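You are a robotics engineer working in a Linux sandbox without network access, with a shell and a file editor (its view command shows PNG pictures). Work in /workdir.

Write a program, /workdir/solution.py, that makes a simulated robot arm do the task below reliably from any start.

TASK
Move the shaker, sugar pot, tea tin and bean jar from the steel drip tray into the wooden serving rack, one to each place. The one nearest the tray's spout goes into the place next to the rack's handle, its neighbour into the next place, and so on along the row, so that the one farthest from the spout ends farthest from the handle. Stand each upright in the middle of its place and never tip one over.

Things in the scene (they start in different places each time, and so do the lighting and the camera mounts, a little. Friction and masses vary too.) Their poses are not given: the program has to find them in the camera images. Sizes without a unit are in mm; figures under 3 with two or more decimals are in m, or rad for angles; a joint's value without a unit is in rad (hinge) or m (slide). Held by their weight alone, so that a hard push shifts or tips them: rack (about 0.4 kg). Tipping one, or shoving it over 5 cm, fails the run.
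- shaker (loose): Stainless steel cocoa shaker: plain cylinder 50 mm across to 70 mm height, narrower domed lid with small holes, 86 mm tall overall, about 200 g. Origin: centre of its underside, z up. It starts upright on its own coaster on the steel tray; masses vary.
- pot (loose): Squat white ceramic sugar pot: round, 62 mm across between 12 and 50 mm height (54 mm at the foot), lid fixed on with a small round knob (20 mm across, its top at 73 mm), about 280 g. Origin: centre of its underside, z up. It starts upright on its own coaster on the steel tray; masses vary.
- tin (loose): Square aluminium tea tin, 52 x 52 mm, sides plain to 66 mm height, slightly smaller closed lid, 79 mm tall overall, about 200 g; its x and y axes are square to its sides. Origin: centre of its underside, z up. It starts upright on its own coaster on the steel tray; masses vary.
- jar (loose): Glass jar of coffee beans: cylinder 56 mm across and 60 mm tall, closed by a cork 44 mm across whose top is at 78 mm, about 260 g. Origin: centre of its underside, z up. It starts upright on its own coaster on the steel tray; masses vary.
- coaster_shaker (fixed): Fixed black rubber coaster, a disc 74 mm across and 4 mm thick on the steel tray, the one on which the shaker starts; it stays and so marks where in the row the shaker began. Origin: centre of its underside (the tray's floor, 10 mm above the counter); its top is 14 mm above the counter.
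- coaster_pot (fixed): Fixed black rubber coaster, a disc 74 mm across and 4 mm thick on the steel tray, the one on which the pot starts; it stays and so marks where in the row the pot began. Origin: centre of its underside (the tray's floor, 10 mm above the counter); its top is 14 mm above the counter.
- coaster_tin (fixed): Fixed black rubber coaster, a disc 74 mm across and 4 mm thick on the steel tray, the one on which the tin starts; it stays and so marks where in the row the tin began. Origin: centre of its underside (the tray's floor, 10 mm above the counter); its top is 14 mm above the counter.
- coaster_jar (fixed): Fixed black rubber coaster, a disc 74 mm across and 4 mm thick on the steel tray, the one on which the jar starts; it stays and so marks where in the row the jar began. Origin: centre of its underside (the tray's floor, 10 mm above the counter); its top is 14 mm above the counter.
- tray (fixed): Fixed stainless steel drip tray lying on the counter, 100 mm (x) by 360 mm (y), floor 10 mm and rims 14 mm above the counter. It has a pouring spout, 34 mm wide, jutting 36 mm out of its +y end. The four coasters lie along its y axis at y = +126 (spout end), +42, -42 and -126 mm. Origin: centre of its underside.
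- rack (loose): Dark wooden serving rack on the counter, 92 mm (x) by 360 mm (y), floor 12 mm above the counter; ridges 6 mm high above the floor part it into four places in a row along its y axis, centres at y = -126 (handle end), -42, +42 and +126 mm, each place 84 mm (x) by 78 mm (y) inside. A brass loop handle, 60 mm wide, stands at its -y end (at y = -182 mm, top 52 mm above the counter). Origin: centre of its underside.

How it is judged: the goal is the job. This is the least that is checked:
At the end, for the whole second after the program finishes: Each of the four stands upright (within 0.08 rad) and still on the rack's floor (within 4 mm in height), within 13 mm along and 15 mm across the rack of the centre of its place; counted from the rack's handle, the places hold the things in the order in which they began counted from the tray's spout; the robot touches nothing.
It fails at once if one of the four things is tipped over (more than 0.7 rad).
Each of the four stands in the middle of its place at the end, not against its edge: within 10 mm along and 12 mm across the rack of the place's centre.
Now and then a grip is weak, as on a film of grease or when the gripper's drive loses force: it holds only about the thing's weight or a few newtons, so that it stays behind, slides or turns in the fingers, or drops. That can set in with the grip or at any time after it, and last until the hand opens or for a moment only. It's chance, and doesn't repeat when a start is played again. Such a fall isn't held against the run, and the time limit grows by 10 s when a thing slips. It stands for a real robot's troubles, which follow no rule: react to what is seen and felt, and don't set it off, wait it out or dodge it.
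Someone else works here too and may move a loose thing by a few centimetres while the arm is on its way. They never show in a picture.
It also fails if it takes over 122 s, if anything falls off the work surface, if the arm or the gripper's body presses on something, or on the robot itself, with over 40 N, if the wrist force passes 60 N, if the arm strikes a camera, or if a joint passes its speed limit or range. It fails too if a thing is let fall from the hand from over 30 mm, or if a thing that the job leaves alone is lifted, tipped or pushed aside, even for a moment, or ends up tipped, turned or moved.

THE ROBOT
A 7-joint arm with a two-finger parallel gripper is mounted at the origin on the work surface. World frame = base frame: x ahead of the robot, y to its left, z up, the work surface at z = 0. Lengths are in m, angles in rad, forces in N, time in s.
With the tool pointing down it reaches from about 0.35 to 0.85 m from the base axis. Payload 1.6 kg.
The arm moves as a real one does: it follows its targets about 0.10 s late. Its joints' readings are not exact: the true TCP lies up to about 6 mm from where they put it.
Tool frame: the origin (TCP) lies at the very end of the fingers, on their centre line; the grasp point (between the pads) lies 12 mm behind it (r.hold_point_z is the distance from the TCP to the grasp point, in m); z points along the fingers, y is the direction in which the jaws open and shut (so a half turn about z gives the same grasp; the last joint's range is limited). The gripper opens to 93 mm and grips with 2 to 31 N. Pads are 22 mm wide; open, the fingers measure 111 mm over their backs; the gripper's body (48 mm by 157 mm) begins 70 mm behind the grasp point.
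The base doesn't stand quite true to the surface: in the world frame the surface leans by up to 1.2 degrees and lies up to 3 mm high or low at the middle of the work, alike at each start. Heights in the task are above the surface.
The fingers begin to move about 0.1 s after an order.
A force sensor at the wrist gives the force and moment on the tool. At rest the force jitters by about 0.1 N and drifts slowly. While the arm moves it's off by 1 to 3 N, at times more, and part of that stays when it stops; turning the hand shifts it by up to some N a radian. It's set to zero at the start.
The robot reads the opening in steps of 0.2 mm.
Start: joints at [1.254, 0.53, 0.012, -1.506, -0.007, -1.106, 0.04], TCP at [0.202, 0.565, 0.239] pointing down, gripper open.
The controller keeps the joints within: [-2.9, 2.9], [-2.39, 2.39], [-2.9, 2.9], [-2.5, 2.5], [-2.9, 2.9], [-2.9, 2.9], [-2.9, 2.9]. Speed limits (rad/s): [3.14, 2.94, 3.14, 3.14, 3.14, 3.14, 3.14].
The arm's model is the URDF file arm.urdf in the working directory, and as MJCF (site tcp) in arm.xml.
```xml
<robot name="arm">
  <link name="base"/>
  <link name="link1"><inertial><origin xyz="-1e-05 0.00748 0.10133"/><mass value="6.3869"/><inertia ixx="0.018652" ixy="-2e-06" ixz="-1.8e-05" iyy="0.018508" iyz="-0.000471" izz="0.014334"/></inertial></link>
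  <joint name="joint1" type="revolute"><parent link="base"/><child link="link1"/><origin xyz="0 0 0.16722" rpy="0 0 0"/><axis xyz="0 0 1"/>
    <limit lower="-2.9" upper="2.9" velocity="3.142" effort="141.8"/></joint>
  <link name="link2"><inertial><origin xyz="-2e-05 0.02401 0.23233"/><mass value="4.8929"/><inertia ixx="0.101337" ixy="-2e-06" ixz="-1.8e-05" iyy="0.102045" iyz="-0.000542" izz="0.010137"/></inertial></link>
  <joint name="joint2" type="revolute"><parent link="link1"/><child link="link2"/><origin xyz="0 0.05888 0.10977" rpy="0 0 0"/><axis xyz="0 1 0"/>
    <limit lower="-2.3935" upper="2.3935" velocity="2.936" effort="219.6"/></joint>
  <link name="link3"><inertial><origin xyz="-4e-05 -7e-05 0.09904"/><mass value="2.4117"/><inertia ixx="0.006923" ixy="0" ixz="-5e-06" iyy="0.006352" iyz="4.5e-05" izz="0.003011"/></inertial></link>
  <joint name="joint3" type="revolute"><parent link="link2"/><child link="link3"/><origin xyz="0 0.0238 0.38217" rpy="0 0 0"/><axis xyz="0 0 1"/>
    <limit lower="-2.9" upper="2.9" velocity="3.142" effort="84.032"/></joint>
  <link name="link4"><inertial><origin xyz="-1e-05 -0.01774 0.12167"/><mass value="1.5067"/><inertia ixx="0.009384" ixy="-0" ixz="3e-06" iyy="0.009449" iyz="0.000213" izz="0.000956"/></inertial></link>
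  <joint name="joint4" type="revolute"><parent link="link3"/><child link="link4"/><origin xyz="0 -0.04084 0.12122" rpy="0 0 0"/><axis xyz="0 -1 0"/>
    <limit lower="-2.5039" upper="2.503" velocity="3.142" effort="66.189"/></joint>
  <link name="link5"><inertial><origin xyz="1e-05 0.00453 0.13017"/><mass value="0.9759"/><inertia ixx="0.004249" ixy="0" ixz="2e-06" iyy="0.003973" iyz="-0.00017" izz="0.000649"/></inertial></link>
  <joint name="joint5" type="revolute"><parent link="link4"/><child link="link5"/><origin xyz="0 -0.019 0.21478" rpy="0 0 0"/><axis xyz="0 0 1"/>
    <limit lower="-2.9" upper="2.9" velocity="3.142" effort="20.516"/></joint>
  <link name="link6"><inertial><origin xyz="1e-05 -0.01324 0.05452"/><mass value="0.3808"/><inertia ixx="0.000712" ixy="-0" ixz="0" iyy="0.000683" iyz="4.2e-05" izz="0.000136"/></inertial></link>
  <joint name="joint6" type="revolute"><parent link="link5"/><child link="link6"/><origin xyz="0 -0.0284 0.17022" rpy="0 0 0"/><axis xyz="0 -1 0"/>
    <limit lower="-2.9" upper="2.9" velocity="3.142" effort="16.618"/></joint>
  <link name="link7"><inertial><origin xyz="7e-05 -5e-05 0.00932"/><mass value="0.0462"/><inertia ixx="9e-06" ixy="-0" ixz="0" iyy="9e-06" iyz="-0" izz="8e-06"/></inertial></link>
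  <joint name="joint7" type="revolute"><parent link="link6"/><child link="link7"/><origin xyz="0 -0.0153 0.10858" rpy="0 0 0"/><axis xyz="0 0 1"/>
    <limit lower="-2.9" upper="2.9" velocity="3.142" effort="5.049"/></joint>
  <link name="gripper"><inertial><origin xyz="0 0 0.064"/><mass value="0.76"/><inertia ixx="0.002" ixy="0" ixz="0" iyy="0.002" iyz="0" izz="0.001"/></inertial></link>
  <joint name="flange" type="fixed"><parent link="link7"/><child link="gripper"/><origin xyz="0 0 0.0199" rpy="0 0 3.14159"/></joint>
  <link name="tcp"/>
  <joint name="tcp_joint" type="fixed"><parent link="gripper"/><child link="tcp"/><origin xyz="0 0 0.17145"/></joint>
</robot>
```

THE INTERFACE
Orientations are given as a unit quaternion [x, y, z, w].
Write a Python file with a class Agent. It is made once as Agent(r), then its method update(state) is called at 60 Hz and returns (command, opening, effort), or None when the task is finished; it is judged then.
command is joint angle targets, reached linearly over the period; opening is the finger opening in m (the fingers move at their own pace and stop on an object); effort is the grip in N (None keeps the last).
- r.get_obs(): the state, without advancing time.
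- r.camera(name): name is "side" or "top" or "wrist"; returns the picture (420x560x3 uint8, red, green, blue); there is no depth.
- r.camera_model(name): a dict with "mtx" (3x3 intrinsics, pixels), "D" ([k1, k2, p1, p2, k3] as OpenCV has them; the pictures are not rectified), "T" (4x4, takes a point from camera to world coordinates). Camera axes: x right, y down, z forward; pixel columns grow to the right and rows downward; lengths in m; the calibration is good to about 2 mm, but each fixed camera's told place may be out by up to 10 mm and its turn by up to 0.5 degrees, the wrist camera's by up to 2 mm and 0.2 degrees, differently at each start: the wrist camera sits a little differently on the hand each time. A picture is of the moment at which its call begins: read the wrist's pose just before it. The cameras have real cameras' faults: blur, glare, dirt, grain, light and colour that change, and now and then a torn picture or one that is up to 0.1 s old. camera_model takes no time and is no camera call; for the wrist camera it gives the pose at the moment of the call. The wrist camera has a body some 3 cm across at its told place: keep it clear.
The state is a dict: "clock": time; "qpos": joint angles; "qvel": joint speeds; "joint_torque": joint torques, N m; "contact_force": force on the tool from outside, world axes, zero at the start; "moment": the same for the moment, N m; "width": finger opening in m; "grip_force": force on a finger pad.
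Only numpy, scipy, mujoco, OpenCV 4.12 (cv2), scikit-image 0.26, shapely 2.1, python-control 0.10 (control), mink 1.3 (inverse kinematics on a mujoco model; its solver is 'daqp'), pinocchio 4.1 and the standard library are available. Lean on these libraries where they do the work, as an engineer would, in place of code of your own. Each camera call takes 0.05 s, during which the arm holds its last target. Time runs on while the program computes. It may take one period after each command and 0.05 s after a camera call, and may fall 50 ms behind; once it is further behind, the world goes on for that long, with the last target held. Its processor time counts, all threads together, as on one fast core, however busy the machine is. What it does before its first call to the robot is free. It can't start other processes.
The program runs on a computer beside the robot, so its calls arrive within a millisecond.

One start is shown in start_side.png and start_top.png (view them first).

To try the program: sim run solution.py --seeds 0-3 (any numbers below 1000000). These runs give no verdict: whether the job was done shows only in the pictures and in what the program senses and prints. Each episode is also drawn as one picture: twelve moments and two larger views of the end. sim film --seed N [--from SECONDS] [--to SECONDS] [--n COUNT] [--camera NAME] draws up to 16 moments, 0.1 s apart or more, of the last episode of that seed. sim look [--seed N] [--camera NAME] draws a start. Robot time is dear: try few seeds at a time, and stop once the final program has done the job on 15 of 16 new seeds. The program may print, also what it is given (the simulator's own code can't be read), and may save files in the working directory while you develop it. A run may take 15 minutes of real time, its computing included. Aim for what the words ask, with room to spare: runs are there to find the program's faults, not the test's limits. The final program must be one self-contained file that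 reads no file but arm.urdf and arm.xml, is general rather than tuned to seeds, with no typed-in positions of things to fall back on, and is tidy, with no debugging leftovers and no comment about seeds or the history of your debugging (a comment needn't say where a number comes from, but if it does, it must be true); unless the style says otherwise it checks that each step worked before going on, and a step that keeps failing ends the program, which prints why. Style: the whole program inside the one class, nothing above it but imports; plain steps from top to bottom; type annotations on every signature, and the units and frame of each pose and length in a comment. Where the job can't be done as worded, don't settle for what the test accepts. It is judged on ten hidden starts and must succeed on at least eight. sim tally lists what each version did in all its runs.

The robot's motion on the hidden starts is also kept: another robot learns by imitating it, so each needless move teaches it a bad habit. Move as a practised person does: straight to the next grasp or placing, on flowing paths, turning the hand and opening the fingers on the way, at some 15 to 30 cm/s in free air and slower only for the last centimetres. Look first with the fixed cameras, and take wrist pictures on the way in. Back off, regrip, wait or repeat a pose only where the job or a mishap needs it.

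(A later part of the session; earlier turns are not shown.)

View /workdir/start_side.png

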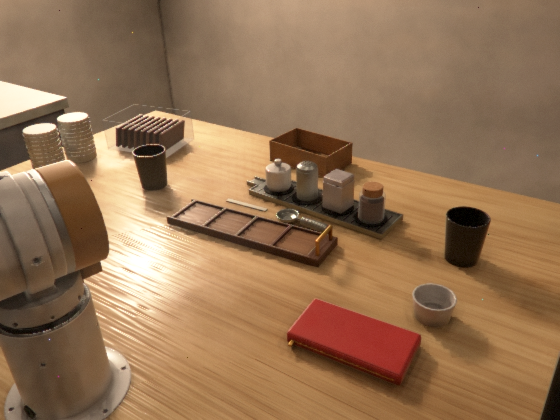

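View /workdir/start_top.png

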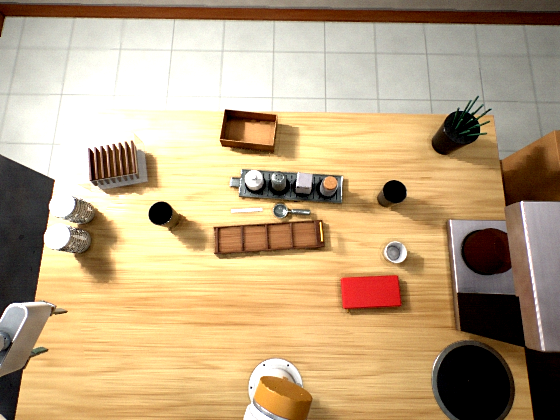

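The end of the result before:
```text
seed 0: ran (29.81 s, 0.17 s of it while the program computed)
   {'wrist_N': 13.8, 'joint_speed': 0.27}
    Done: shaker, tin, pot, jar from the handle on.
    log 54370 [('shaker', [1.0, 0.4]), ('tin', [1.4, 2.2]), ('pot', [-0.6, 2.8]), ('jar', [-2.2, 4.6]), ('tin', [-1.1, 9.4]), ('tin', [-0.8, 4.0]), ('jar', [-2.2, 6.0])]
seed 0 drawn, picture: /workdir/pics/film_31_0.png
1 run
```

```bash
cd /workdir; python dev/show.py 54370 >/tmp/o.txt; cp /tmp/m.png /tmp/m0.png; cut -c1-190 /tmp/o.txt; python dev/show.py 54370 2 10 >/dev/null
```

View /tmp/m0.png

View /tmp/m1.png

View /workdir/pics/film_31_0.png

```text
0 0.02 survey     top tray   0.90 [ 479.   -27.4    0.  -151.4] d [ 11.    2.6   0.  -46.7] trav [-0.  0. -0.] 
0 0.02 survey     top rack   0.82 [672.4  47.9  -0.   64. ] d [ 12.4   5.9  -0.  -40.7] trav [-0.  0. -0.] 
1 0.08 survey     side tray   0.48 [ 474.8  -26.1   -0.  -152.3] d [  6.8   3.9  -0.  -47.6] trav [-0.3 -0.1  0. ] 
1 0.08 survey     side rack   0.78 [647.4  37.2  -0.   70.3] d [-12.6  -4.8  -0.  -34.4] trav [-0.3 -0.1  0. ] 
2 2.06 reach      wrist tray   0.83 [ 470.5  -32.4   -0.3 -148.4] d [-8.5 -5.  -0.3  3. ] trav [ 16.2 -26.4  -6.3] 
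2 2.06 reach      wrist shaker 0.15 [482.3 126.8  13.7 260.2] d [ -6.9  34.6  -0.  408.6] trav [ 16.2 -26.4  -6.3] ('hand', array([  -69.1,   -69.4,  -142.5, -1115.1]))
2 2.06 reach      wrist pot    0.28 [ 501.2   91.7   14.1 -148.4] d [12.1 -0.6  0.3 -0. ] trav [ 16.2 -26.4  -6.3] ('hand', array([  -99.9,   -94.8,  -142.1, -1523.7]))
2 2.06 reach      wrist tin    0.35 [482.6 129.7  13.7 484.4] d [ -6.5  37.4  -0.1 632.7] trav [ 16.2 -26.4  -6.3] ('hand', array([ -66.2,  -69.1, -142.5, -891. ]))
2 2.06 reach      wrist jar    0.42 [ 487.7  125.2   13.9 -148.4] d [-1.4 33.   0.1 -0. ] trav [ 16.2 -26.4  -6.3] ('hand', array([  -69.6,   -75. ,  -142.3, -1523.7]))
3 2.27 reach      wrist tray   0.84 [ 469.8  -31.9    2.5 -147. ] d [-0.7  0.5  2.8  1.4] trav [ 16.2 -25.4  -5.8] 
3 2.27 reach      wrist shaker 0.37 [ 493.8   99.6   17.9 -106. ] d [ 5.5  6.9  1.3 41. ] trav [ 16.2 -25.4  -5.8] ('hand', array([  -52.6,   -46.1,  -126.9, -1501.2]))
3 2.27 reach      wrist pot    0.46 [ 500.6   83.8   16.9 -147. ] d [12.4 -8.9  0.3 -0. ] trav [ 16.2 -25.4  -5.8] ('hand', array([  -67. ,   -55.6,  -127.9, -1542.2]))
3 2.27 reach      wrist tin    0.39 [ 487.2   99.8   15.5 -471.9] d [  -1.1    7.1   -1.  -324.9] trav [ 16.2 -25.4  -5.8] ('hand', array([  -53.6,   -39.6,  -129.2, -1867.2]))
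3 2.27 reach      wrist jar    0.33 [ 488.6  122.1   15.1 -147. ] d [ 0.3 29.3 -1.5  0. ] trav [ 16.2 -25.4  -5.8] ('hand', array([  -31.4,   -37. ,  -129.7, -1542.2]))
4 2.49 reach      wrist shaker 0.64 [497.8  88.8  14.7 -83.4] d [ 9.5 -3.9 -1.9 63.6] trav [ 11.4 -24.8  -5.9] ('hand', array([  -20.2,   -17.9,  -118.7, -1496.3]))
4 2.49 reach      wrist pot    0.39 [ 499.5   77.5   13.5 -147. ] d [ 11.3 -15.2  -3.1  -0. ] trav [ 11.4 -24.8  -5.9] ('hand', array([  -31.1,   -21.4,  -119.9, -1559.9]))
4 2.49 reach      wrist tin    0.40 [ 499.6  104.9   17.6 -153.9] d [11.3 12.2  1.1 -6.9] trav [ 11.4 -24.8  -5.9] ('hand', array([   -4. ,   -17.2,  -115.8, -1566.8]))
4 2.49 reach      wrist jar    0.28 [ 495.8   92.7   16.7 -147. ] d [ 7.5  0.   0.2 -0. ] trav [ 11.4 -24.8  -5.9] ('hand', array([  -16.6,   -15.3,  -116.7, -1559.9]))
4 2.49 reach      wrist shaker 0.64 [497.8  88.8  14.7 -83.4] d [ 9.5 -3.9 -1.9 63.6] trav [ 11.4 -24.8  -5.9] ('hand', array([  -20.2,   -17.9,  -118.7, -1496.3]))
5 2.71 reach      wrist shaker 0.74 [494.3  95.7  13.6 -71.6] d [-0.3  0.  -2.8 11.8] trav [ 1.  -3.7  0.7] ('hand', array([    4.3,    -5.2,  -117.2, -1492.2]))
6 2.92 reach      wrist shaker 0.77 [494.3  94.9  12.3 -79. ] d [-0.1 -0.8 -2.4 -2.7] trav [3.4 2.  0.3] ('hand', array([    0.5,    -2.4,  -120.5, -1503.9]))
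7 3.14 reach      wrist shaker 0.74 [494.3  94.   11.1 -68.9] d [-0.  -1.2 -2.2  9. ] trav [  1.1   0.3 -14.1] ('hand', array([   -2.7,     1.5,  -102. , -1493.6]))
8 3.38 reach      wrist shaker 0.63 [494.2  94.2  12.  -58.4] d [-0.1 -0.3 -0.  14.1] trav [  0.2   0.1 -16.3] ('hand', array([   -1.8,    -0.1,   -66.9, -1483.1]))
9 4.31 carry      wrist shaker 0.57 [494.3  94.9  28.  -64.1] d [1.7 1.1 1.9 0. ] trav [ 0.   0.  11.4] ('hand', array([    1.1,    -1.5,   -37.1, -1487.8]))
9 4.31 carry      wrist rack   0.89 [662.3  45.1   1.3  67.1] d [-0.3  1.6 -1.2  3.1] trav [ 0.   0.  11.4] 
10 4.53 carry      wrist shaker 0.58 [505.5  91.5  49.3 -52.1] d [ 0.2  0.4  0.9 -0. ] trav [ 8.7 -3.5  7.7] ('hand', array([    1. ,    -1. ,   -36.9, -1487.8]))
10 4.53 carry      wrist rack   0.89 [664.   44.6  -0.3  76.1] d [ 1.5  0.2 -2.1 10.2] trav [ 8.7 -3.5  7.7] 
11 4.76 carry      wrist shaker 0.59 [544.1  69.8  47.3 -16.3] d [ 0.2  0.4  0.5 -0. ] trav [ 19.9 -13.   -1.9] ('hand', array([    1.3,    -1.2,   -36.8, -1487.8]))
11 4.76 carry      wrist rack   0.88 [665.8  43.1  -2.4  73.5] d [ 2.5 -1.5 -3.   1.4] trav [ 19.9 -13.   -1.9] 
12 4.97 carry      wrist shaker 0.57 [576.   38.2  46.6  22.4] d [ 0.1  0.5  0.6 -0. ] trav [ 15.1 -18.   -0.4] ('hand', array([    1.6,    -1.1,   -36.3, -1487.8]))
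12 4.97 carry      wrist rack   0.89 [665.3  43.   -2.3  81.9] d [ 2.  -1.7 -1.2  9. ] trav [ 15.1 -18.   -0.4] 
13 5.19 carry      wrist shaker 0.60 [604.7   3.   45.9  61.7] d [0.  0.3 0.4 0. ] trav [ 14.5 -18.6  -0.6] ('hand', array([    1.7,    -1.1,   -36.2, -1487.8]))
13 5.19 carry      wrist rack   0.89 [664.8  43.7  -1.5  71.7] d [ 0.3  0.   0.3 -6.6] trav [ 14.5 -18.6  -0.6] 
14 5.41 carry      wrist shaker 0.62 [633.4 -32.3  43.9 102.3] d [ 0. -0. -0.  0.] trav [ 14.5 -18.4  -1.1] ('hand', array([    1.5,    -1.2,   -36.4, -1487.8]))
14 5.41 carry      wrist rack   0.89 [663.8  42.1  -0.4  71.6] d [-0.8 -1.6  1.2 -2.7] trav [ 14.5 -18.4  -1.1] 
15 5.62 set_down   wrist shaker 0.61 [661.5 -66.6  42.  139.2] d [-0.   0.2  0.2 -0. ] trav [ 13.7 -17.9  -1.3] ('hand', array([    1.8,    -1.1,   -36.1, -1487.8]))
15 5.62 set_down   wrist rack   0.88 [662.7  42.1   1.4  73.1] d [-1.5 -0.6  2.2  0.4] trav [ 13.7 -17.9  -1.3] 
16 5.84 set_down   wrist shaker 0.59 [673.2 -83.   34.4 153.4] d [-0.1  0.5  0.4 -0. ] trav [ 1.9 -4.3 -6. ] ('hand', array([    2.2,    -1.1,   -35.8, -1487.8]))
16 5.84 set_down   wrist rack   0.87 [661.7  42.1   1.6  79.7] d [-1.6 -0.3  1.1  6.7] trav [ 1.9 -4.3 -6. ] 
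17 6.84 let_go     wrist shaker 0.68 [672.8 -82.9  11.6 153.3] d [ 0.1  0.  -0.5 -4.1] trav [-1.4  0.2 12.2] ('hand', array([    1.6,    -3.6,   -49.8, -1492.1]))
17 6.84 let_go     wrist rack   0.86 [661.5  42.2   2.5  82. ] d [-0.8  0.   1.4  5. ] trav [-1.4  0.2 12.2] 
18 7.44 reach      wrist pot    0.48 [ 475.     4.9   16.7 -147. ] d [-1.  -4.8  0.2  0. ] trav [-29.1  14.1   0.1] ('hand', array([   52.2,   122.5,  -117.5, -1706.2]))
18 7.44 reach      wrist tin    0.76 [474.8   9.4  16.6  41.8] d [ -1.1  -0.3   0.  188.7] trav [-29.1  14.1   0.1] ('hand', array([   56.7,   122.7,  -117.6, -1517.5]))
18 7.44 reach      wrist jar    0.35 [ 496.9    5.5   17.  -147. ] d [20.9 -4.2  0.5  0. ] trav [-29.1  14.1   0.1] ('hand', array([   53. ,   100.7,  -117.2, -1706.2]))
18 7.44 reach      wrist tin    0.76 [474.8   9.4  16.6  41.8] d [ -1.1  -0.3   0.  188.7] trav [-29.1  14.1   0.1] ('hand', array([   56.7,   122.7,  -117.6, -1517.5]))
19 7.66 reach      wrist tin    0.61 [475.7  12.4  11.5  -1.2] d [ 0.4  2.9 -5.1 32.6] trav [-26.6  13.4  -0. ] ('hand', array([   30.7,    71.7,  -122.9, -1501.3]))
20 7.88 reach      wrist tin    0.53 [476.    9.5  15.6  -3.3] d [-0.1 -1.5  2.1 10.9] trav [-23.8  12.1  -0.9] ('hand', array([    7.3,    19.8,  -117.6, -1500.9]))
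21 8.11 reach      wrist tin    0.69 [478.8  11.4  17.9  23.5] d [ 2.8  1.3  3.1 31.1] trav [ -1.    1.6 -14.5] ('hand', array([    1.6,     0.1,   -94.1, -1515.4]))
22 8.34 reach      wrist tin    0.76 [479.6  12.6  18.4  27.1] d [ 1.9  1.7  1.8 16.1] trav [  0.1   0.1 -16.7] ('hand', array([    2.7,    -1.6,   -58.2, -1527.5]))
23 9.21 carry      wrist tin    0.53 [479.7  12.6  17.1  21. ] d [  1.6   0.7 -14.3  -0. ] trav [ 0.3 -0.  10.7] ('hand', array([    0.7,    -1.6,   -51.3, -1570.3]))
23 9.21 carry      wrist rack   0.42 [660.1  47.1   1.1  97.3] d [-2.2  4.9 -0.1 20.3] trav [ 0.3 -0.  10.7] 
24 9.59 carry/still_held wrist tin    0.53 [480.1  12.4  21.6  21.4] d [-0.1 -0.2 -0.4 -0. ] trav [-1.4 -0.1 -2.2] ('hand', array([    0.5,    -1.5,   -51.7, -1570.3]))
25 9.81 carry      wrist tin    0.53 [480.9  12.9  23.2  22.1] d [-0.   0.4  1.  -0. ] trav [0.7 0.  0.5] ('hand', array([    0.9,    -1.5,   -50.5, -1570.3]))
25 9.81 carry      wrist rack   0.66 [660.8  46.3   1.   76.4] d [ -0.2   1.1  -0.1 -12.7] trav [0.7 0.  0.5] 
26 10.03 carry      wrist tin    0.49 [510.1  11.6  27.5  33.6] d [-0.2 -0.2  0.  -0. ] trav [20.5 -0.9  2.7] ('hand', array([    0.6,    -1.3,   -50.9, -1570.3]))
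26 10.03 carry      wrist rack   0.88 [661.8  45.1   0.9  60.2] d [  0.9  -0.7  -0.2 -21.3] trav [20.5 -0.9  2.7] 
27 10.26 carry      wrist tin    0.46 [558.1   5.3  22.7  49.1] d [-1.2 -4.  -9.1 -0. ] trav [23.  -1.3  2.2] ('hand', array([   -3.2,    -0. ,   -60. , -1570.3]))
27 10.26 carry      wrist rack   0.90 [664.   43.8  -1.3  81.3] d [ 2.5 -1.5 -2.3 12.6] trav [23.  -1.3  2.2] 
28 10.62 carry/still_held wrist tin    0.45 [567.6  -0.4  25.1  52.5] d [ 0.4 -4.8  0.   0. ] trav [1.3 0.3 3.6] ('hand', array([   -8. ,    -0.2,   -60. , -1570.3]))
29 10.86 carry      wrist tin    0.49 [570.9  -1.9  21.1  52.8] d [-0.2 -3.8 -3.9  0. ] trav [ 1.9  0.1 -0.3] ('hand', array([   -9.8,     0.3,   -63.9, -1570.3]))
29 10.86 carry      wrist rack   0.90 [664.4  43.7  -0.8  82.8] d [ 1.5 -0.7 -0.4  6.5] trav [ 1.9  0.1 -0.3] 
30 11.09 carry      wrist tin    0.48 [605.5  -3.3  27.4  63.3] d [-0.2 -4.4 -1.9  0. ] trav [22.4  0.8  4.3] ('hand', array([  -12.7,     0.6,   -64.2, -1570.3]))
30 11.09 carry      wrist rack   0.91 [664.6  42.9  -1.3  64.9] d [  0.8  -1.1  -0.6 -15.2] trav [22.4  0.8  4.3] 
31 11.31 set_down   wrist tin    0.50 [649.4  -1.5  35.9  73.8] d [ 0.2 -1.6  0.1  0. ] trav [21.1  1.   4. ] ('hand', array([  -12.6,     0.3,   -63.4, -1570.3]))
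31 11.31 set_down   wrist rack   0.89 [663.6  42.8   0.1  57.4] d [ -0.7  -0.6   1.2 -13.6] trav [21.1  1.   4. ] 
32 11.53 set_down   wrist tin    0.47 [666.8  -5.4  23.   71.5] d [ -0.9  -5.8 -10.2   0. ] trav [ 3.   0.6 -4.7] ('hand', array([  -17.7,     1.7,   -73.6, -1570.3]))
32 11.53 set_down   wrist rack   0.91 [662.7  42.2  -0.8  77.5] d [-1.1 -0.8 -0.4 14.6] trav [ 3.   0.6 -4.7] 
33 12.53 let_go     wrist tin    0.80 [667.8   1.4  -3.2  89.6] d [ 1.8  3.4 -2.5 21.9] trav [-0.7 -0.   3.8] ('hand', array([  -14.7,    -1.5,   -79.5, -1548.8]))
33 12.53 let_go     wrist rack   0.80 [663.2  41.   -1.   80.6] d [ 0.  -1.5 -0.4  9. ] trav [-0.7 -0.   3.8] 
34 13.14 reach      wrist pot    0.83 [ 448.7  -77.9   16.6 -147. ] d [-15.   -4.4   0.1   0. ] trav [-29.3 -13.    0. ] ('hand', array([  -61. ,   136.9,  -118.2, -1700.8]))
34 13.14 reach      wrist jar    0.45 [ 475.6  -44.6   18.  -147. ] d [11.9 28.9  1.4  0. ] trav [-29.3 -13.    0. ] ('hand', array([  -27.3,   110.6,  -116.8, -1700.8]))
34 13.14 reach      wrist pot    0.83 [ 448.7  -77.9   16.6 -147. ] d [-15.   -4.4   0.1   0. ] trav [-29.3 -13.    0. ] ('hand', array([  -61. ,   136.9,  -118.2, -1700.8]))
35 13.38 reach      wrist pot    0.92 [ 466.   -72.6   18.  -147. ] d [ 3.2 -1.   1.4 -0. ] trav [-27.8 -12.7  -0.3] ('hand', array([  -32.6,    61.2,  -116.8, -1639.8]))
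36 13.61 reach      wrist pot    0.82 [ 449.7  -77.5   17.6 -147. ] d [-15.   -5.3   0.1   0. ] trav [-23.1  -9.7  -1. ] ('hand', array([  -13.9,    25.2,  -116.2, -1584. ]))
37 13.84 reach      wrist pot    0.78 [ 464.1  -71.8   18.2 -147. ] d [-0.3 -0.5  0.3 -0. ] trav [  0.6  -0.6 -15.5] ('hand', array([    0.1,     1.8,   -93.3, -1570.6]))
38 14.06 reach      wrist pot    0.74 [ 464.   -71.2   18.8 -147. ] d [-0.2  0.4  0.7 -0. ] trav [  0.2   0.  -16.6] ('hand', array([    0.7,     1.5,   -59.9, -1570.4]))
39 14.97 carry      wrist pot    0.77 [ 462.7  -73.3   24.3 -146.4] d [ 0.  -2.3 -7.1 -0. ] trav [ 0.4 -0.  10.3] ('hand', array([   -2. ,    -0.4,   -34.2, -1570.1]))
39 14.97 carry      wrist rack   0.34 [631.1  37.   -0.6 -22.9] d [-32.1  -5.5  -0.  -94.5] trav [ 0.4 -0.  10.3] 
40 15.19 carry      wrist pot    0.72 [ 471.8  -66.8   35.5 -138.7] d [-0.1 -1.2 -4.2 -0. ] trav [6.4 6.3 2.9] ('hand', array([   -2.2,    -0.2,   -35.5, -1570.1]))
40 15.19 carry      wrist rack   0.65 [646.9  30.   -0.3  80.8] d [-16.3 -12.5   0.3   9.2] trav [6.4 6.3 2.9] 
41 15.43 carry      wrist pot    0.78 [503.  -34.3  36.4 -97. ] d [ 0.1 -0.5  1.6  0. ] trav [16.6 18.  -0.8] ('hand', array([   -2.3,    -0.4,   -32.2, -1570.1]))
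41 15.43 carry      wrist rack   0.45 [662.2  42.8  -0.4  62. ] d [ 15.3  12.7  -0.  -18.8] trav [16.6 18.  -0.8] 
42 15.66 carry      wrist pot    0.74 [536.6   2.7  39.2 -48.3] d [-0.   0.5  2.   0. ] trav [15.9 17.7  1. ] ('hand', array([   -1.6,    -0.3,   -30.9, -1570.1]))
42 15.66 carry      wrist rack   0.61 [661.3  40.4   1.2 -29.6] d [ 12.5  12.1   1.2 -91.6] trav [15.9 17.7  1. ] 
43 15.89 carry      wrist pot    0.72 [571.9  35.8  38.6  -8. ] d [-0.3 -0.5 -1.5 -0. ] trav [17.3 16.1  0.8] ('hand', array([   -2.2,    -0. ,   -33.1, -1570.1]))
43 15.89 carry      wrist rack   0.69 [662.7  43.2   0.7  76.1] d [ 13.   15.7   0.4 105.7] trav [17.3 16.1  0.8] 
44 16.12 carry      wrist pot    0.76 [613.9  60.7  41.1   4.6] d [ 0.4  0.   0.9 -0. ] trav [20.8 10.3  0.5] ('hand', array([   -2. ,    -0.5,   -31.6, -1570.1]))
44 16.12 carry      wrist rack   0.84 [663.7  43.1   0.9  61.7] d [ 15.8  13.7   0.8 -14.4] trav [20.8 10.3  0.5] 
45 16.36 carry      wrist pot    0.80 [643.7  73.2  39.4  65.5] d [ 0.2 -0.3 -0.6 -0. ] trav [ 8.1  4.6 -0.8] ('hand', array([   -2.3,    -0.6,   -32.6, -1570.1]))
45 16.36 carry      wrist rack   0.88 [665.4  42.4  -0.4  79.2] d [19.9  8.2 -0.7 17.5] trav [ 8.1  4.6 -0.8] 
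46 16.59 carry      wrist pot    0.74 [643.9  76.4  38.2  67.3] d [ 0.2 -0.9 -4.1 -0. ] trav [0.4 1.5 1.8] ('hand', array([   -3.1,    -0.6,   -36.4, -1570.1]))
46 16.59 carry      wrist rack   0.89 [664.9  42.7   0.9  76.8] d [ 7.6  4.8  0.6 -2.3] trav [0.4 1.5 1.8] 
47 16.82 carry      wrist pot    0.81 [655.2  80.1  40.3  77.9] d [-0.2  0.1 -0.2  0. ] trav [ 5.   1.7 -0.7] ('hand', array([   -2.6,    -0.4,   -35. , -1570.1]))
47 16.82 carry      wrist rack   0.86 [664.5  42.9   1.6  75.1] d [ 0.   1.7  2.  -1.8] trav [ 5.   1.7 -0.7] 
48 17.06 set_down   wrist pot    0.84 [661.1  83.6  41.6  77.9] d [-0.2  0.3  1.1  0. ] trav [ 2.4  1.4 -0. ] ('hand', array([   -2.4,    -0.3,   -33.8, -1570.1]))
48 17.06 set_down   wrist rack   0.88 [664.5  42.5   0.6  75.3] d [ 0.   0.3 -0.2 -0.5] trav [ 2.4  1.4 -0. ] 
49 17.29 set_down   wrist pot    0.80 [661.9  84.6  30.7  76.6] d [0.  0.7 2.4 0. ] trav [-0.2  0.1 -9. ] ('hand', array([   -1.8,    -0.5,   -31.8, -1570.1]))
49 17.29 set_down   wrist rack   0.88 [664.8  42.1  -0.1  80.9] d [ 0.3 -0.2 -0.8  5.4] trav [-0.2  0.1 -9. ] 
50 18.49 let_go     wrist pot    0.87 [660.9  86.   10.9  77.4] d [-0.5  1.5  3.3  0. ] trav [-1.2 -0.2 17.1] ('hand', array([   -0.4,    -2.6,   -49.5, -1570.3]))
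50 18.49 let_go     wrist rack   0.83 [665.2  41.4  -2.6  82. ] d [ 0.5 -0.8 -2.8  3.3] trav [-1.2 -0.2 17.1] 
51 19.48 reach      wrist jar    0.21 [ 460.5 -124.9   16.5 -147. ] d [ 9.2 31.6 -0.1  0. ] trav [-20.5 -23.8  -0. ] ('hand', array([  -73.5,    73.8,  -116.8, -1664.7]))
52 19.71 reach      wrist jar    0.69 [ 456.1 -155.3   12.8 -147. ] d [ 4.7  1.3 -3.7 -0. ] trav [-20.  -23.8  -0.1] ('hand', array([  -55.8,    35.9,  -120.5, -1620.8]))
53 19.94 reach      wrist jar    0.76 [ 454.7 -155.4   12.8 -147. ] d [ 0.5  0.4 -1.5  0. ] trav [-16.1 -19.7   0. ] ('hand', array([   -9.4,     4.2,  -120.5, -1578.5]))
54 20.18 reach      wrist jar    0.72 [ 454.5 -155.9   11.4 -147. ] d [ 0.  -0.3 -2.  -0. ] trav [  1.4  -0.8 -12. ] ('hand', array([    0.9,     1.1,  -107. , -1569.6]))
55 20.41 reach      wrist jar    0.65 [ 454.8 -155.6   12.5 -147. ] d [0.4 0.1 0.3 0. ] trav [  0.1   0.2 -16.8] ('hand', array([    0.2,    -0.7,   -70.8, -1571.4]))
56 21.36 carry      wrist jar    0.63 [ 453.7 -158.8   16.5 -147.2] d [ 0.7 -3.8 -8.1  0. ] trav [-0.6  0.2  9.9] ('hand', array([   -3.8,    -1.3,   -41.9, -1571.4]))
56 21.36 carry      wrist rack   0.00 [682.5  42.8   0.2 -20.3] d [ 17.8   0.5   0.  -99. ] trav [-0.6  0.2  9.9] 
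57 21.73 carry/still_held wrist jar    0.65 [ 453.7 -158.6   21.4 -147.2] d [-0.1 -0.2 -0.4  0. ] trav [-2.3  0.7 -3.8] ('hand', array([   -4. ,    -1.2,   -42.2, -1571.4]))
58 21.96 carry      wrist jar    0.64 [ 454.6 -156.7   23.  -148.2] d [0.  0.4 0.8 0. ] trav [0.7 1.4 0.5] ('hand', array([   -3.5,    -1.2,   -41.2, -1571.4]))
58 21.96 carry      wrist rack   0.07 [615.3  41.7   0.2 101.2] d [-49.4  -0.5   0.   22.4] trav [0.7 1.4 0.5] 
59 22.19 carry      wrist jar    0.66 [ 467.9 -124.8   25.3 -127.7] d [-0.1  0.2  0.2  0. ] trav [ 9.1 21.   1.6] ('hand', array([   -3.5,    -1.1,   -41.4, -1571.4]))
59 22.19 carry      wrist rack   0.19 [624.2  26.4   0.1  84.4] d [-40.5 -15.8  -0.1   5.6] trav [ 9.1 21.   1.6] 
60 22.43 carry      wrist jar    0.65 [487.2 -77.1  31.  -96.3] d [ 0.1  1.3  2.9 -0. ] trav [ 9.  22.8  1.2] ('hand', array([   -2.2,    -1.1,   -38.6, -1571.4]))
60 22.43 carry      wrist rack   0.68 [660.9  43.9   0.3  66.5] d [ -3.7   1.7   0.1 -12.2] trav [ 9.  22.8  1.2] 
61 22.66 carry      wrist jar    0.66 [505.8 -31.2  34.3 -67.4] d [0.1 1.  2.1 0. ] trav [ 8.9 22.5  1.1] ('hand', array([   -1.8,    -1.1,   -37.7, -1571.4]))
61 22.66 carry      wrist rack   0.84 [663.1  43.1  -0.7  58.2] d [  0.7  -0.   -0.9 -13.2] trav [ 8.9 22.5  1.1] 
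62 22.89 carry      wrist jar    0.65 [524.1  14.8  37.3 -39.9] d [-0.   1.   1.8 -0. ] trav [ 8.7 22.5  1. ] ('hand', array([   -1.2,    -1.1,   -36.7, -1571.4]))
62 22.89 carry      wrist rack   0.84 [662.5  45.3   1.8  77.4] d [-0.3  2.1  2.1 14. ] trav [ 8.7 22.5  1. ] 
63 23.12 carry      wrist jar    0.67 [542.6  55.8  30.2 -14.4] d [-0.3 -3.9 -8.1  0. ] trav [ 8.9 22.3  0.7] ('hand', array([   -5.5,    -0.9,   -45.5, -1571.4]))
63 23.12 carry      wrist rack   0.79 [661.8  43.5  -0.6  56. ] d [ -0.8  -0.9  -1.6 -15.9] trav [ 8.9 22.3  0.7] 
64 23.49 carry/still_held wrist jar    0.66 [545.8  65.4  32.9 -11.9] d [ 0.2  1.   1.9 -0. ] trav [ 0.4 -3.   1.4] ('hand', array([   -4.5,    -1. ,   -43.6, -1571.4]))
65 23.73 carry      wrist jar    0.66 [547.7  67.2  32.5 -11.2] d [-0.   0.   0.1 -0. ] trav [1.3 2.1 0.1] ('hand', array([   -4.9,    -1. ,   -44.3, -1571.4]))
65 23.73 carry      wrist rack   0.83 [662.6  43.   -1.9  62.6] d [ 0.4 -0.9 -1.9  0.2] trav [1.3 2.1 0.1] 
66 23.96 carry      wrist jar    0.64 [561.7 101.5  37.    7.6] d [0.3 1.1 2.2 0. ] trav [ 8.9 21.6  1.5] ('hand', array([   -3.9,    -1.2,   -42.1, -1571.4]))
66 23.96 carry      wrist rack   0.90 [662.6  43.5   0.2  68.7] d [0.2 0.1 1.4 6.3] trav [ 8.9 21.6  1.5] 
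67 24.19 carry      wrist jar    0.65 [590.5 141.9  40.3  34.4] d [0.2 0.7 1.5 0. ] trav [15.9 17.2  1.4] ('hand', array([   -3.6,    -1.3,   -41.5, -1571.4]))
67 24.19 carry      wrist rack   0.91 [665.3  42.7  -0.1  71.1] d [ 2.7 -0.7  0.2  4.8] trav [15.9 17.2  1.4] 
68 24.43 set_down   wrist jar    0.68 [633.1 161.1  36.5  57.3] d [-0.  -2.6 -4.7 -0. ] trav [21.1  8.6  0.5] ('hand', array([   -6.4,    -1.1,   -46.7, -1571.4]))
68 24.43 set_down   wrist rack   0.85 [666.   42.5   0.1  77.2] d [ 1.8 -0.5  0.3  8.1] trav [21.1  8.6  0.5] 
69 24.66 set_down   wrist jar    0.64 [655.2 169.   28.2  70.7] d [ 0.1  0.1  0.  -0. ] trav [ 3.3  1.  -7.8] ('hand', array([   -5.3,    -1.2,   -44.8, -1571.4]))
69 24.66 set_down   wrist rack   0.88 [666.   42.4   1.4  75.7] d [ 0.8 -0.3  1.5  1.8] trav [ 3.3  1.  -7.8] 
70 26.07 let_go     wrist jar    0.64 [653.7 172.6   3.7  74.3] d [-2.4  4.2  2.9  0. ] trav [-0.9 -0.3 14.7] ('hand', array([   -0.4,    -0.9,   -59.1, -1571.3]))
70 26.07 let_go     wrist rack   0.77 [666.3  42.6   2.3  79.3] d [0.6 0.  1.4 4.3] trav [-0.9 -0.3 14.7] 
71 26.14 find_strays side rack   0.56 [644.4  38.5   0.8  81.4] d [-21.3  -4.   -0.    6.4] trav [-0.1 -0.  25.2] 
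71 26.14 find_strays side shaker 0.54 [650.6 -91.3  11.5 159.4] d [-4.7 -4.8 -0.   0. ] trav [-0.1 -0.  25.2] ('hand', array([ -263.3,    22. ,   -68.1, -1486.1]))
71 26.14 find_strays side tin    0.49 [669.4  21.1  -0.8  90.6] d [20.7 25.  -0.   0. ] trav [-0.1 -0.  25.2] ('hand', array([ -152.6,    -5.1,   -80.3, -1554.9]))
71 26.14 find_strays side pot    0.55 [642.   77.1  10.2  80.1] d [ 1.3 -4.5  0.  -0. ] trav [-0.1 -0.  25.2] ('hand', array([  -94.6,    18. ,   -69.3, -1565.4]))
71 26.14 find_strays side jar    0.37 [643.6 178.    0.8  80.7] d [10.9 11.2 -0.   0. ] trav [-0.1 -0.  25.2] ('hand', array([    5.8,     8.9,   -78.8, -1564.9]))
72 26.27 find_strays side rack   0.56 [644.5  38.7   0.8  80.8] d [-21.2  -3.9  -0.    5.7] trav [ 1.5  0.4 21.6] 
72 26.27 find_strays side shaker 0.58 [651.9 -90.5  11.5 158.8] d [-3.4 -4.1 -0.   0. ] trav [ 1.5  0.4 21.6] ('hand', array([ -263.2,    23.5,  -103.5, -1486.8]))
72 26.27 find_strays side tin    0.43 [667.2  19.8  -0.8  90. ] d [18.4 23.6  0.   0. ] trav [ 1.5  0.4 21.6] ('hand', array([ -154.3,     0. ,  -115.8, -1555.6]))
72 26.27 find_strays side pot    0.56 [641.8  77.   10.2  79.5] d [ 1.  -4.8  0.  -0. ] trav [ 1.5  0.4 21.6] ('hand', array([  -95.4,    21.1,  -104.8, -1566.1]))
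72 26.27 find_strays side jar    0.33 [644.8 178.3   0.8  80. ] d [11.9 11.3 -0.  -0. ] trav [ 1.5  0.4 21.6] ('hand', array([    5.4,    10.5,  -114.2, -1565.6]))
73 26.82 reach      wrist tin    0.37 [662.8  43.2  -0.7 244.7] d [ -6.9  43.1   0.  160.5] trav [  2.1 -26.4   0.1] ('hand', array([  -91.6,     1.7,  -131.5, -1405.2]))
74 27.06 reach      wrist tin    0.83 [665.4   5.4   7.8  79.8] d [-4.3  5.4  8.5 -4.4] trav [  2.8 -31.6   0.1] ('hand', array([  -65.3,     2.8,  -123.9, -1569.9]))
75 27.29 reach      wrist tin    0.73 [664.3   9.6   6.2  77. ] d [-1.1  4.1  1.9 -2.8] trav [  1.  -25.7  -0. ] ('hand', array([   -3.5,     2.5,  -125.4, -1571.2]))
75 27.29 reach      wrist tin    0.73 [664.2  10.    7.   78.4] d [-0.5  2.1  1.5  0.3] trav [  1.  -25.7  -0. ] ('hand', array([   -3.1,     2.5,  -124.6, -1569.8]))
75 27.29 reach      wrist rack   0.85 [662.8  42.6  -1.3  77. ] d [-2.9  0.  -2.2  2. ] trav [  1.  -25.7  -0. ] 
76 27.51 reach      wrist tin    0.90 [664.6   6.4   5.4  74.8] d [ 0.1 -2.7 -1.  -3.5] trav [-1.3  1.1  0.2] ('hand', array([    2.3,     0.5,  -126.3, -1573.2]))
76 27.51 reach      wrist tin    0.93 [664.7   6.1   3.5  74.8] d [ 0.2 -1.4 -2.3 -1.4] trav [-1.3  1.1  0.2] ('hand', array([    1.9,     0.3,  -128.3, -1573.3]))
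76 27.51 reach      wrist rack   0.84 [662.7  44.1  -1.2  76.3] d [-3.   1.6 -2.   1.3] trav [-1.3  1.1  0.2] 
77 27.96 reach      wrist jar    0.26 [661.9 149.7   1.   74.3] d [  7.1 -21.2   0.2  -0. ] trav [-1.3 19.9  5. ] ('hand', array([  114.2,    -8.6,  -126. , -1571.1]))
78 28.19 reach      wrist jar    0.93 [651.7 175.    2.4  74.3] d [-3.1  4.1  1.6  0. ] trav [-2.2 31.9  1. ] ('hand', array([   76.7,     1.2,  -129.6, -1574.4]))
78 28.19 reach      wrist jar    0.93 [651.7 175.    2.6  74.3] d [-1.4  4.2  0.9  0. ] trav [-2.2 31.9  1. ] ('hand', array([   76.8,     1.2,  -129.4, -1574.4]))
78 28.19 reach      wrist rack   0.79 [664.1  43.5  -0.5  77.9] d [-1.6  1.  -1.3  2.8] trav [-2.2 31.9  1. ] 
79 28.26 find_strays side rack   0.66 [644.5  38.1   0.8  80.1] d [-21.2  -4.5  -0.    5.1] trav [-2.2 33.4  0.8] 
79 28.26 find_strays side shaker 0.67 [651.8 -90.5  11.5 158.1] d [-3.5 -3.5 -0.   0. ] trav [-2.2 33.4  0.8] ('hand', array([ -207.4,    22. ,  -120.9, -1490.7]))
79 28.26 find_strays side tin    0.44 [656.5  12.6   4.4  80.4] d [12.9 10.4  0.   0. ] trav [-2.2 33.4  0.8] ('hand', array([ -105. ,     9.3,  -128. , -1568.4]))
79 28.26 find_strays side pot    0.55 [641.7  76.9  10.2  78.8] d [ 0.8 -4.4  0.  -0. ] trav [-2.2 33.4  0.8] ('hand', array([  -39.8,    19. ,  -122.2, -1570. ]))
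79 28.26 find_strays side jar    0.45 [641.6 152.    2.1  79.4] d [ 11.1 -14.1  -0.    0. ] trav [-2.2 33.4  0.8] ('hand', array([   35.1,    13.2,  -130.2, -1569.4]))
```

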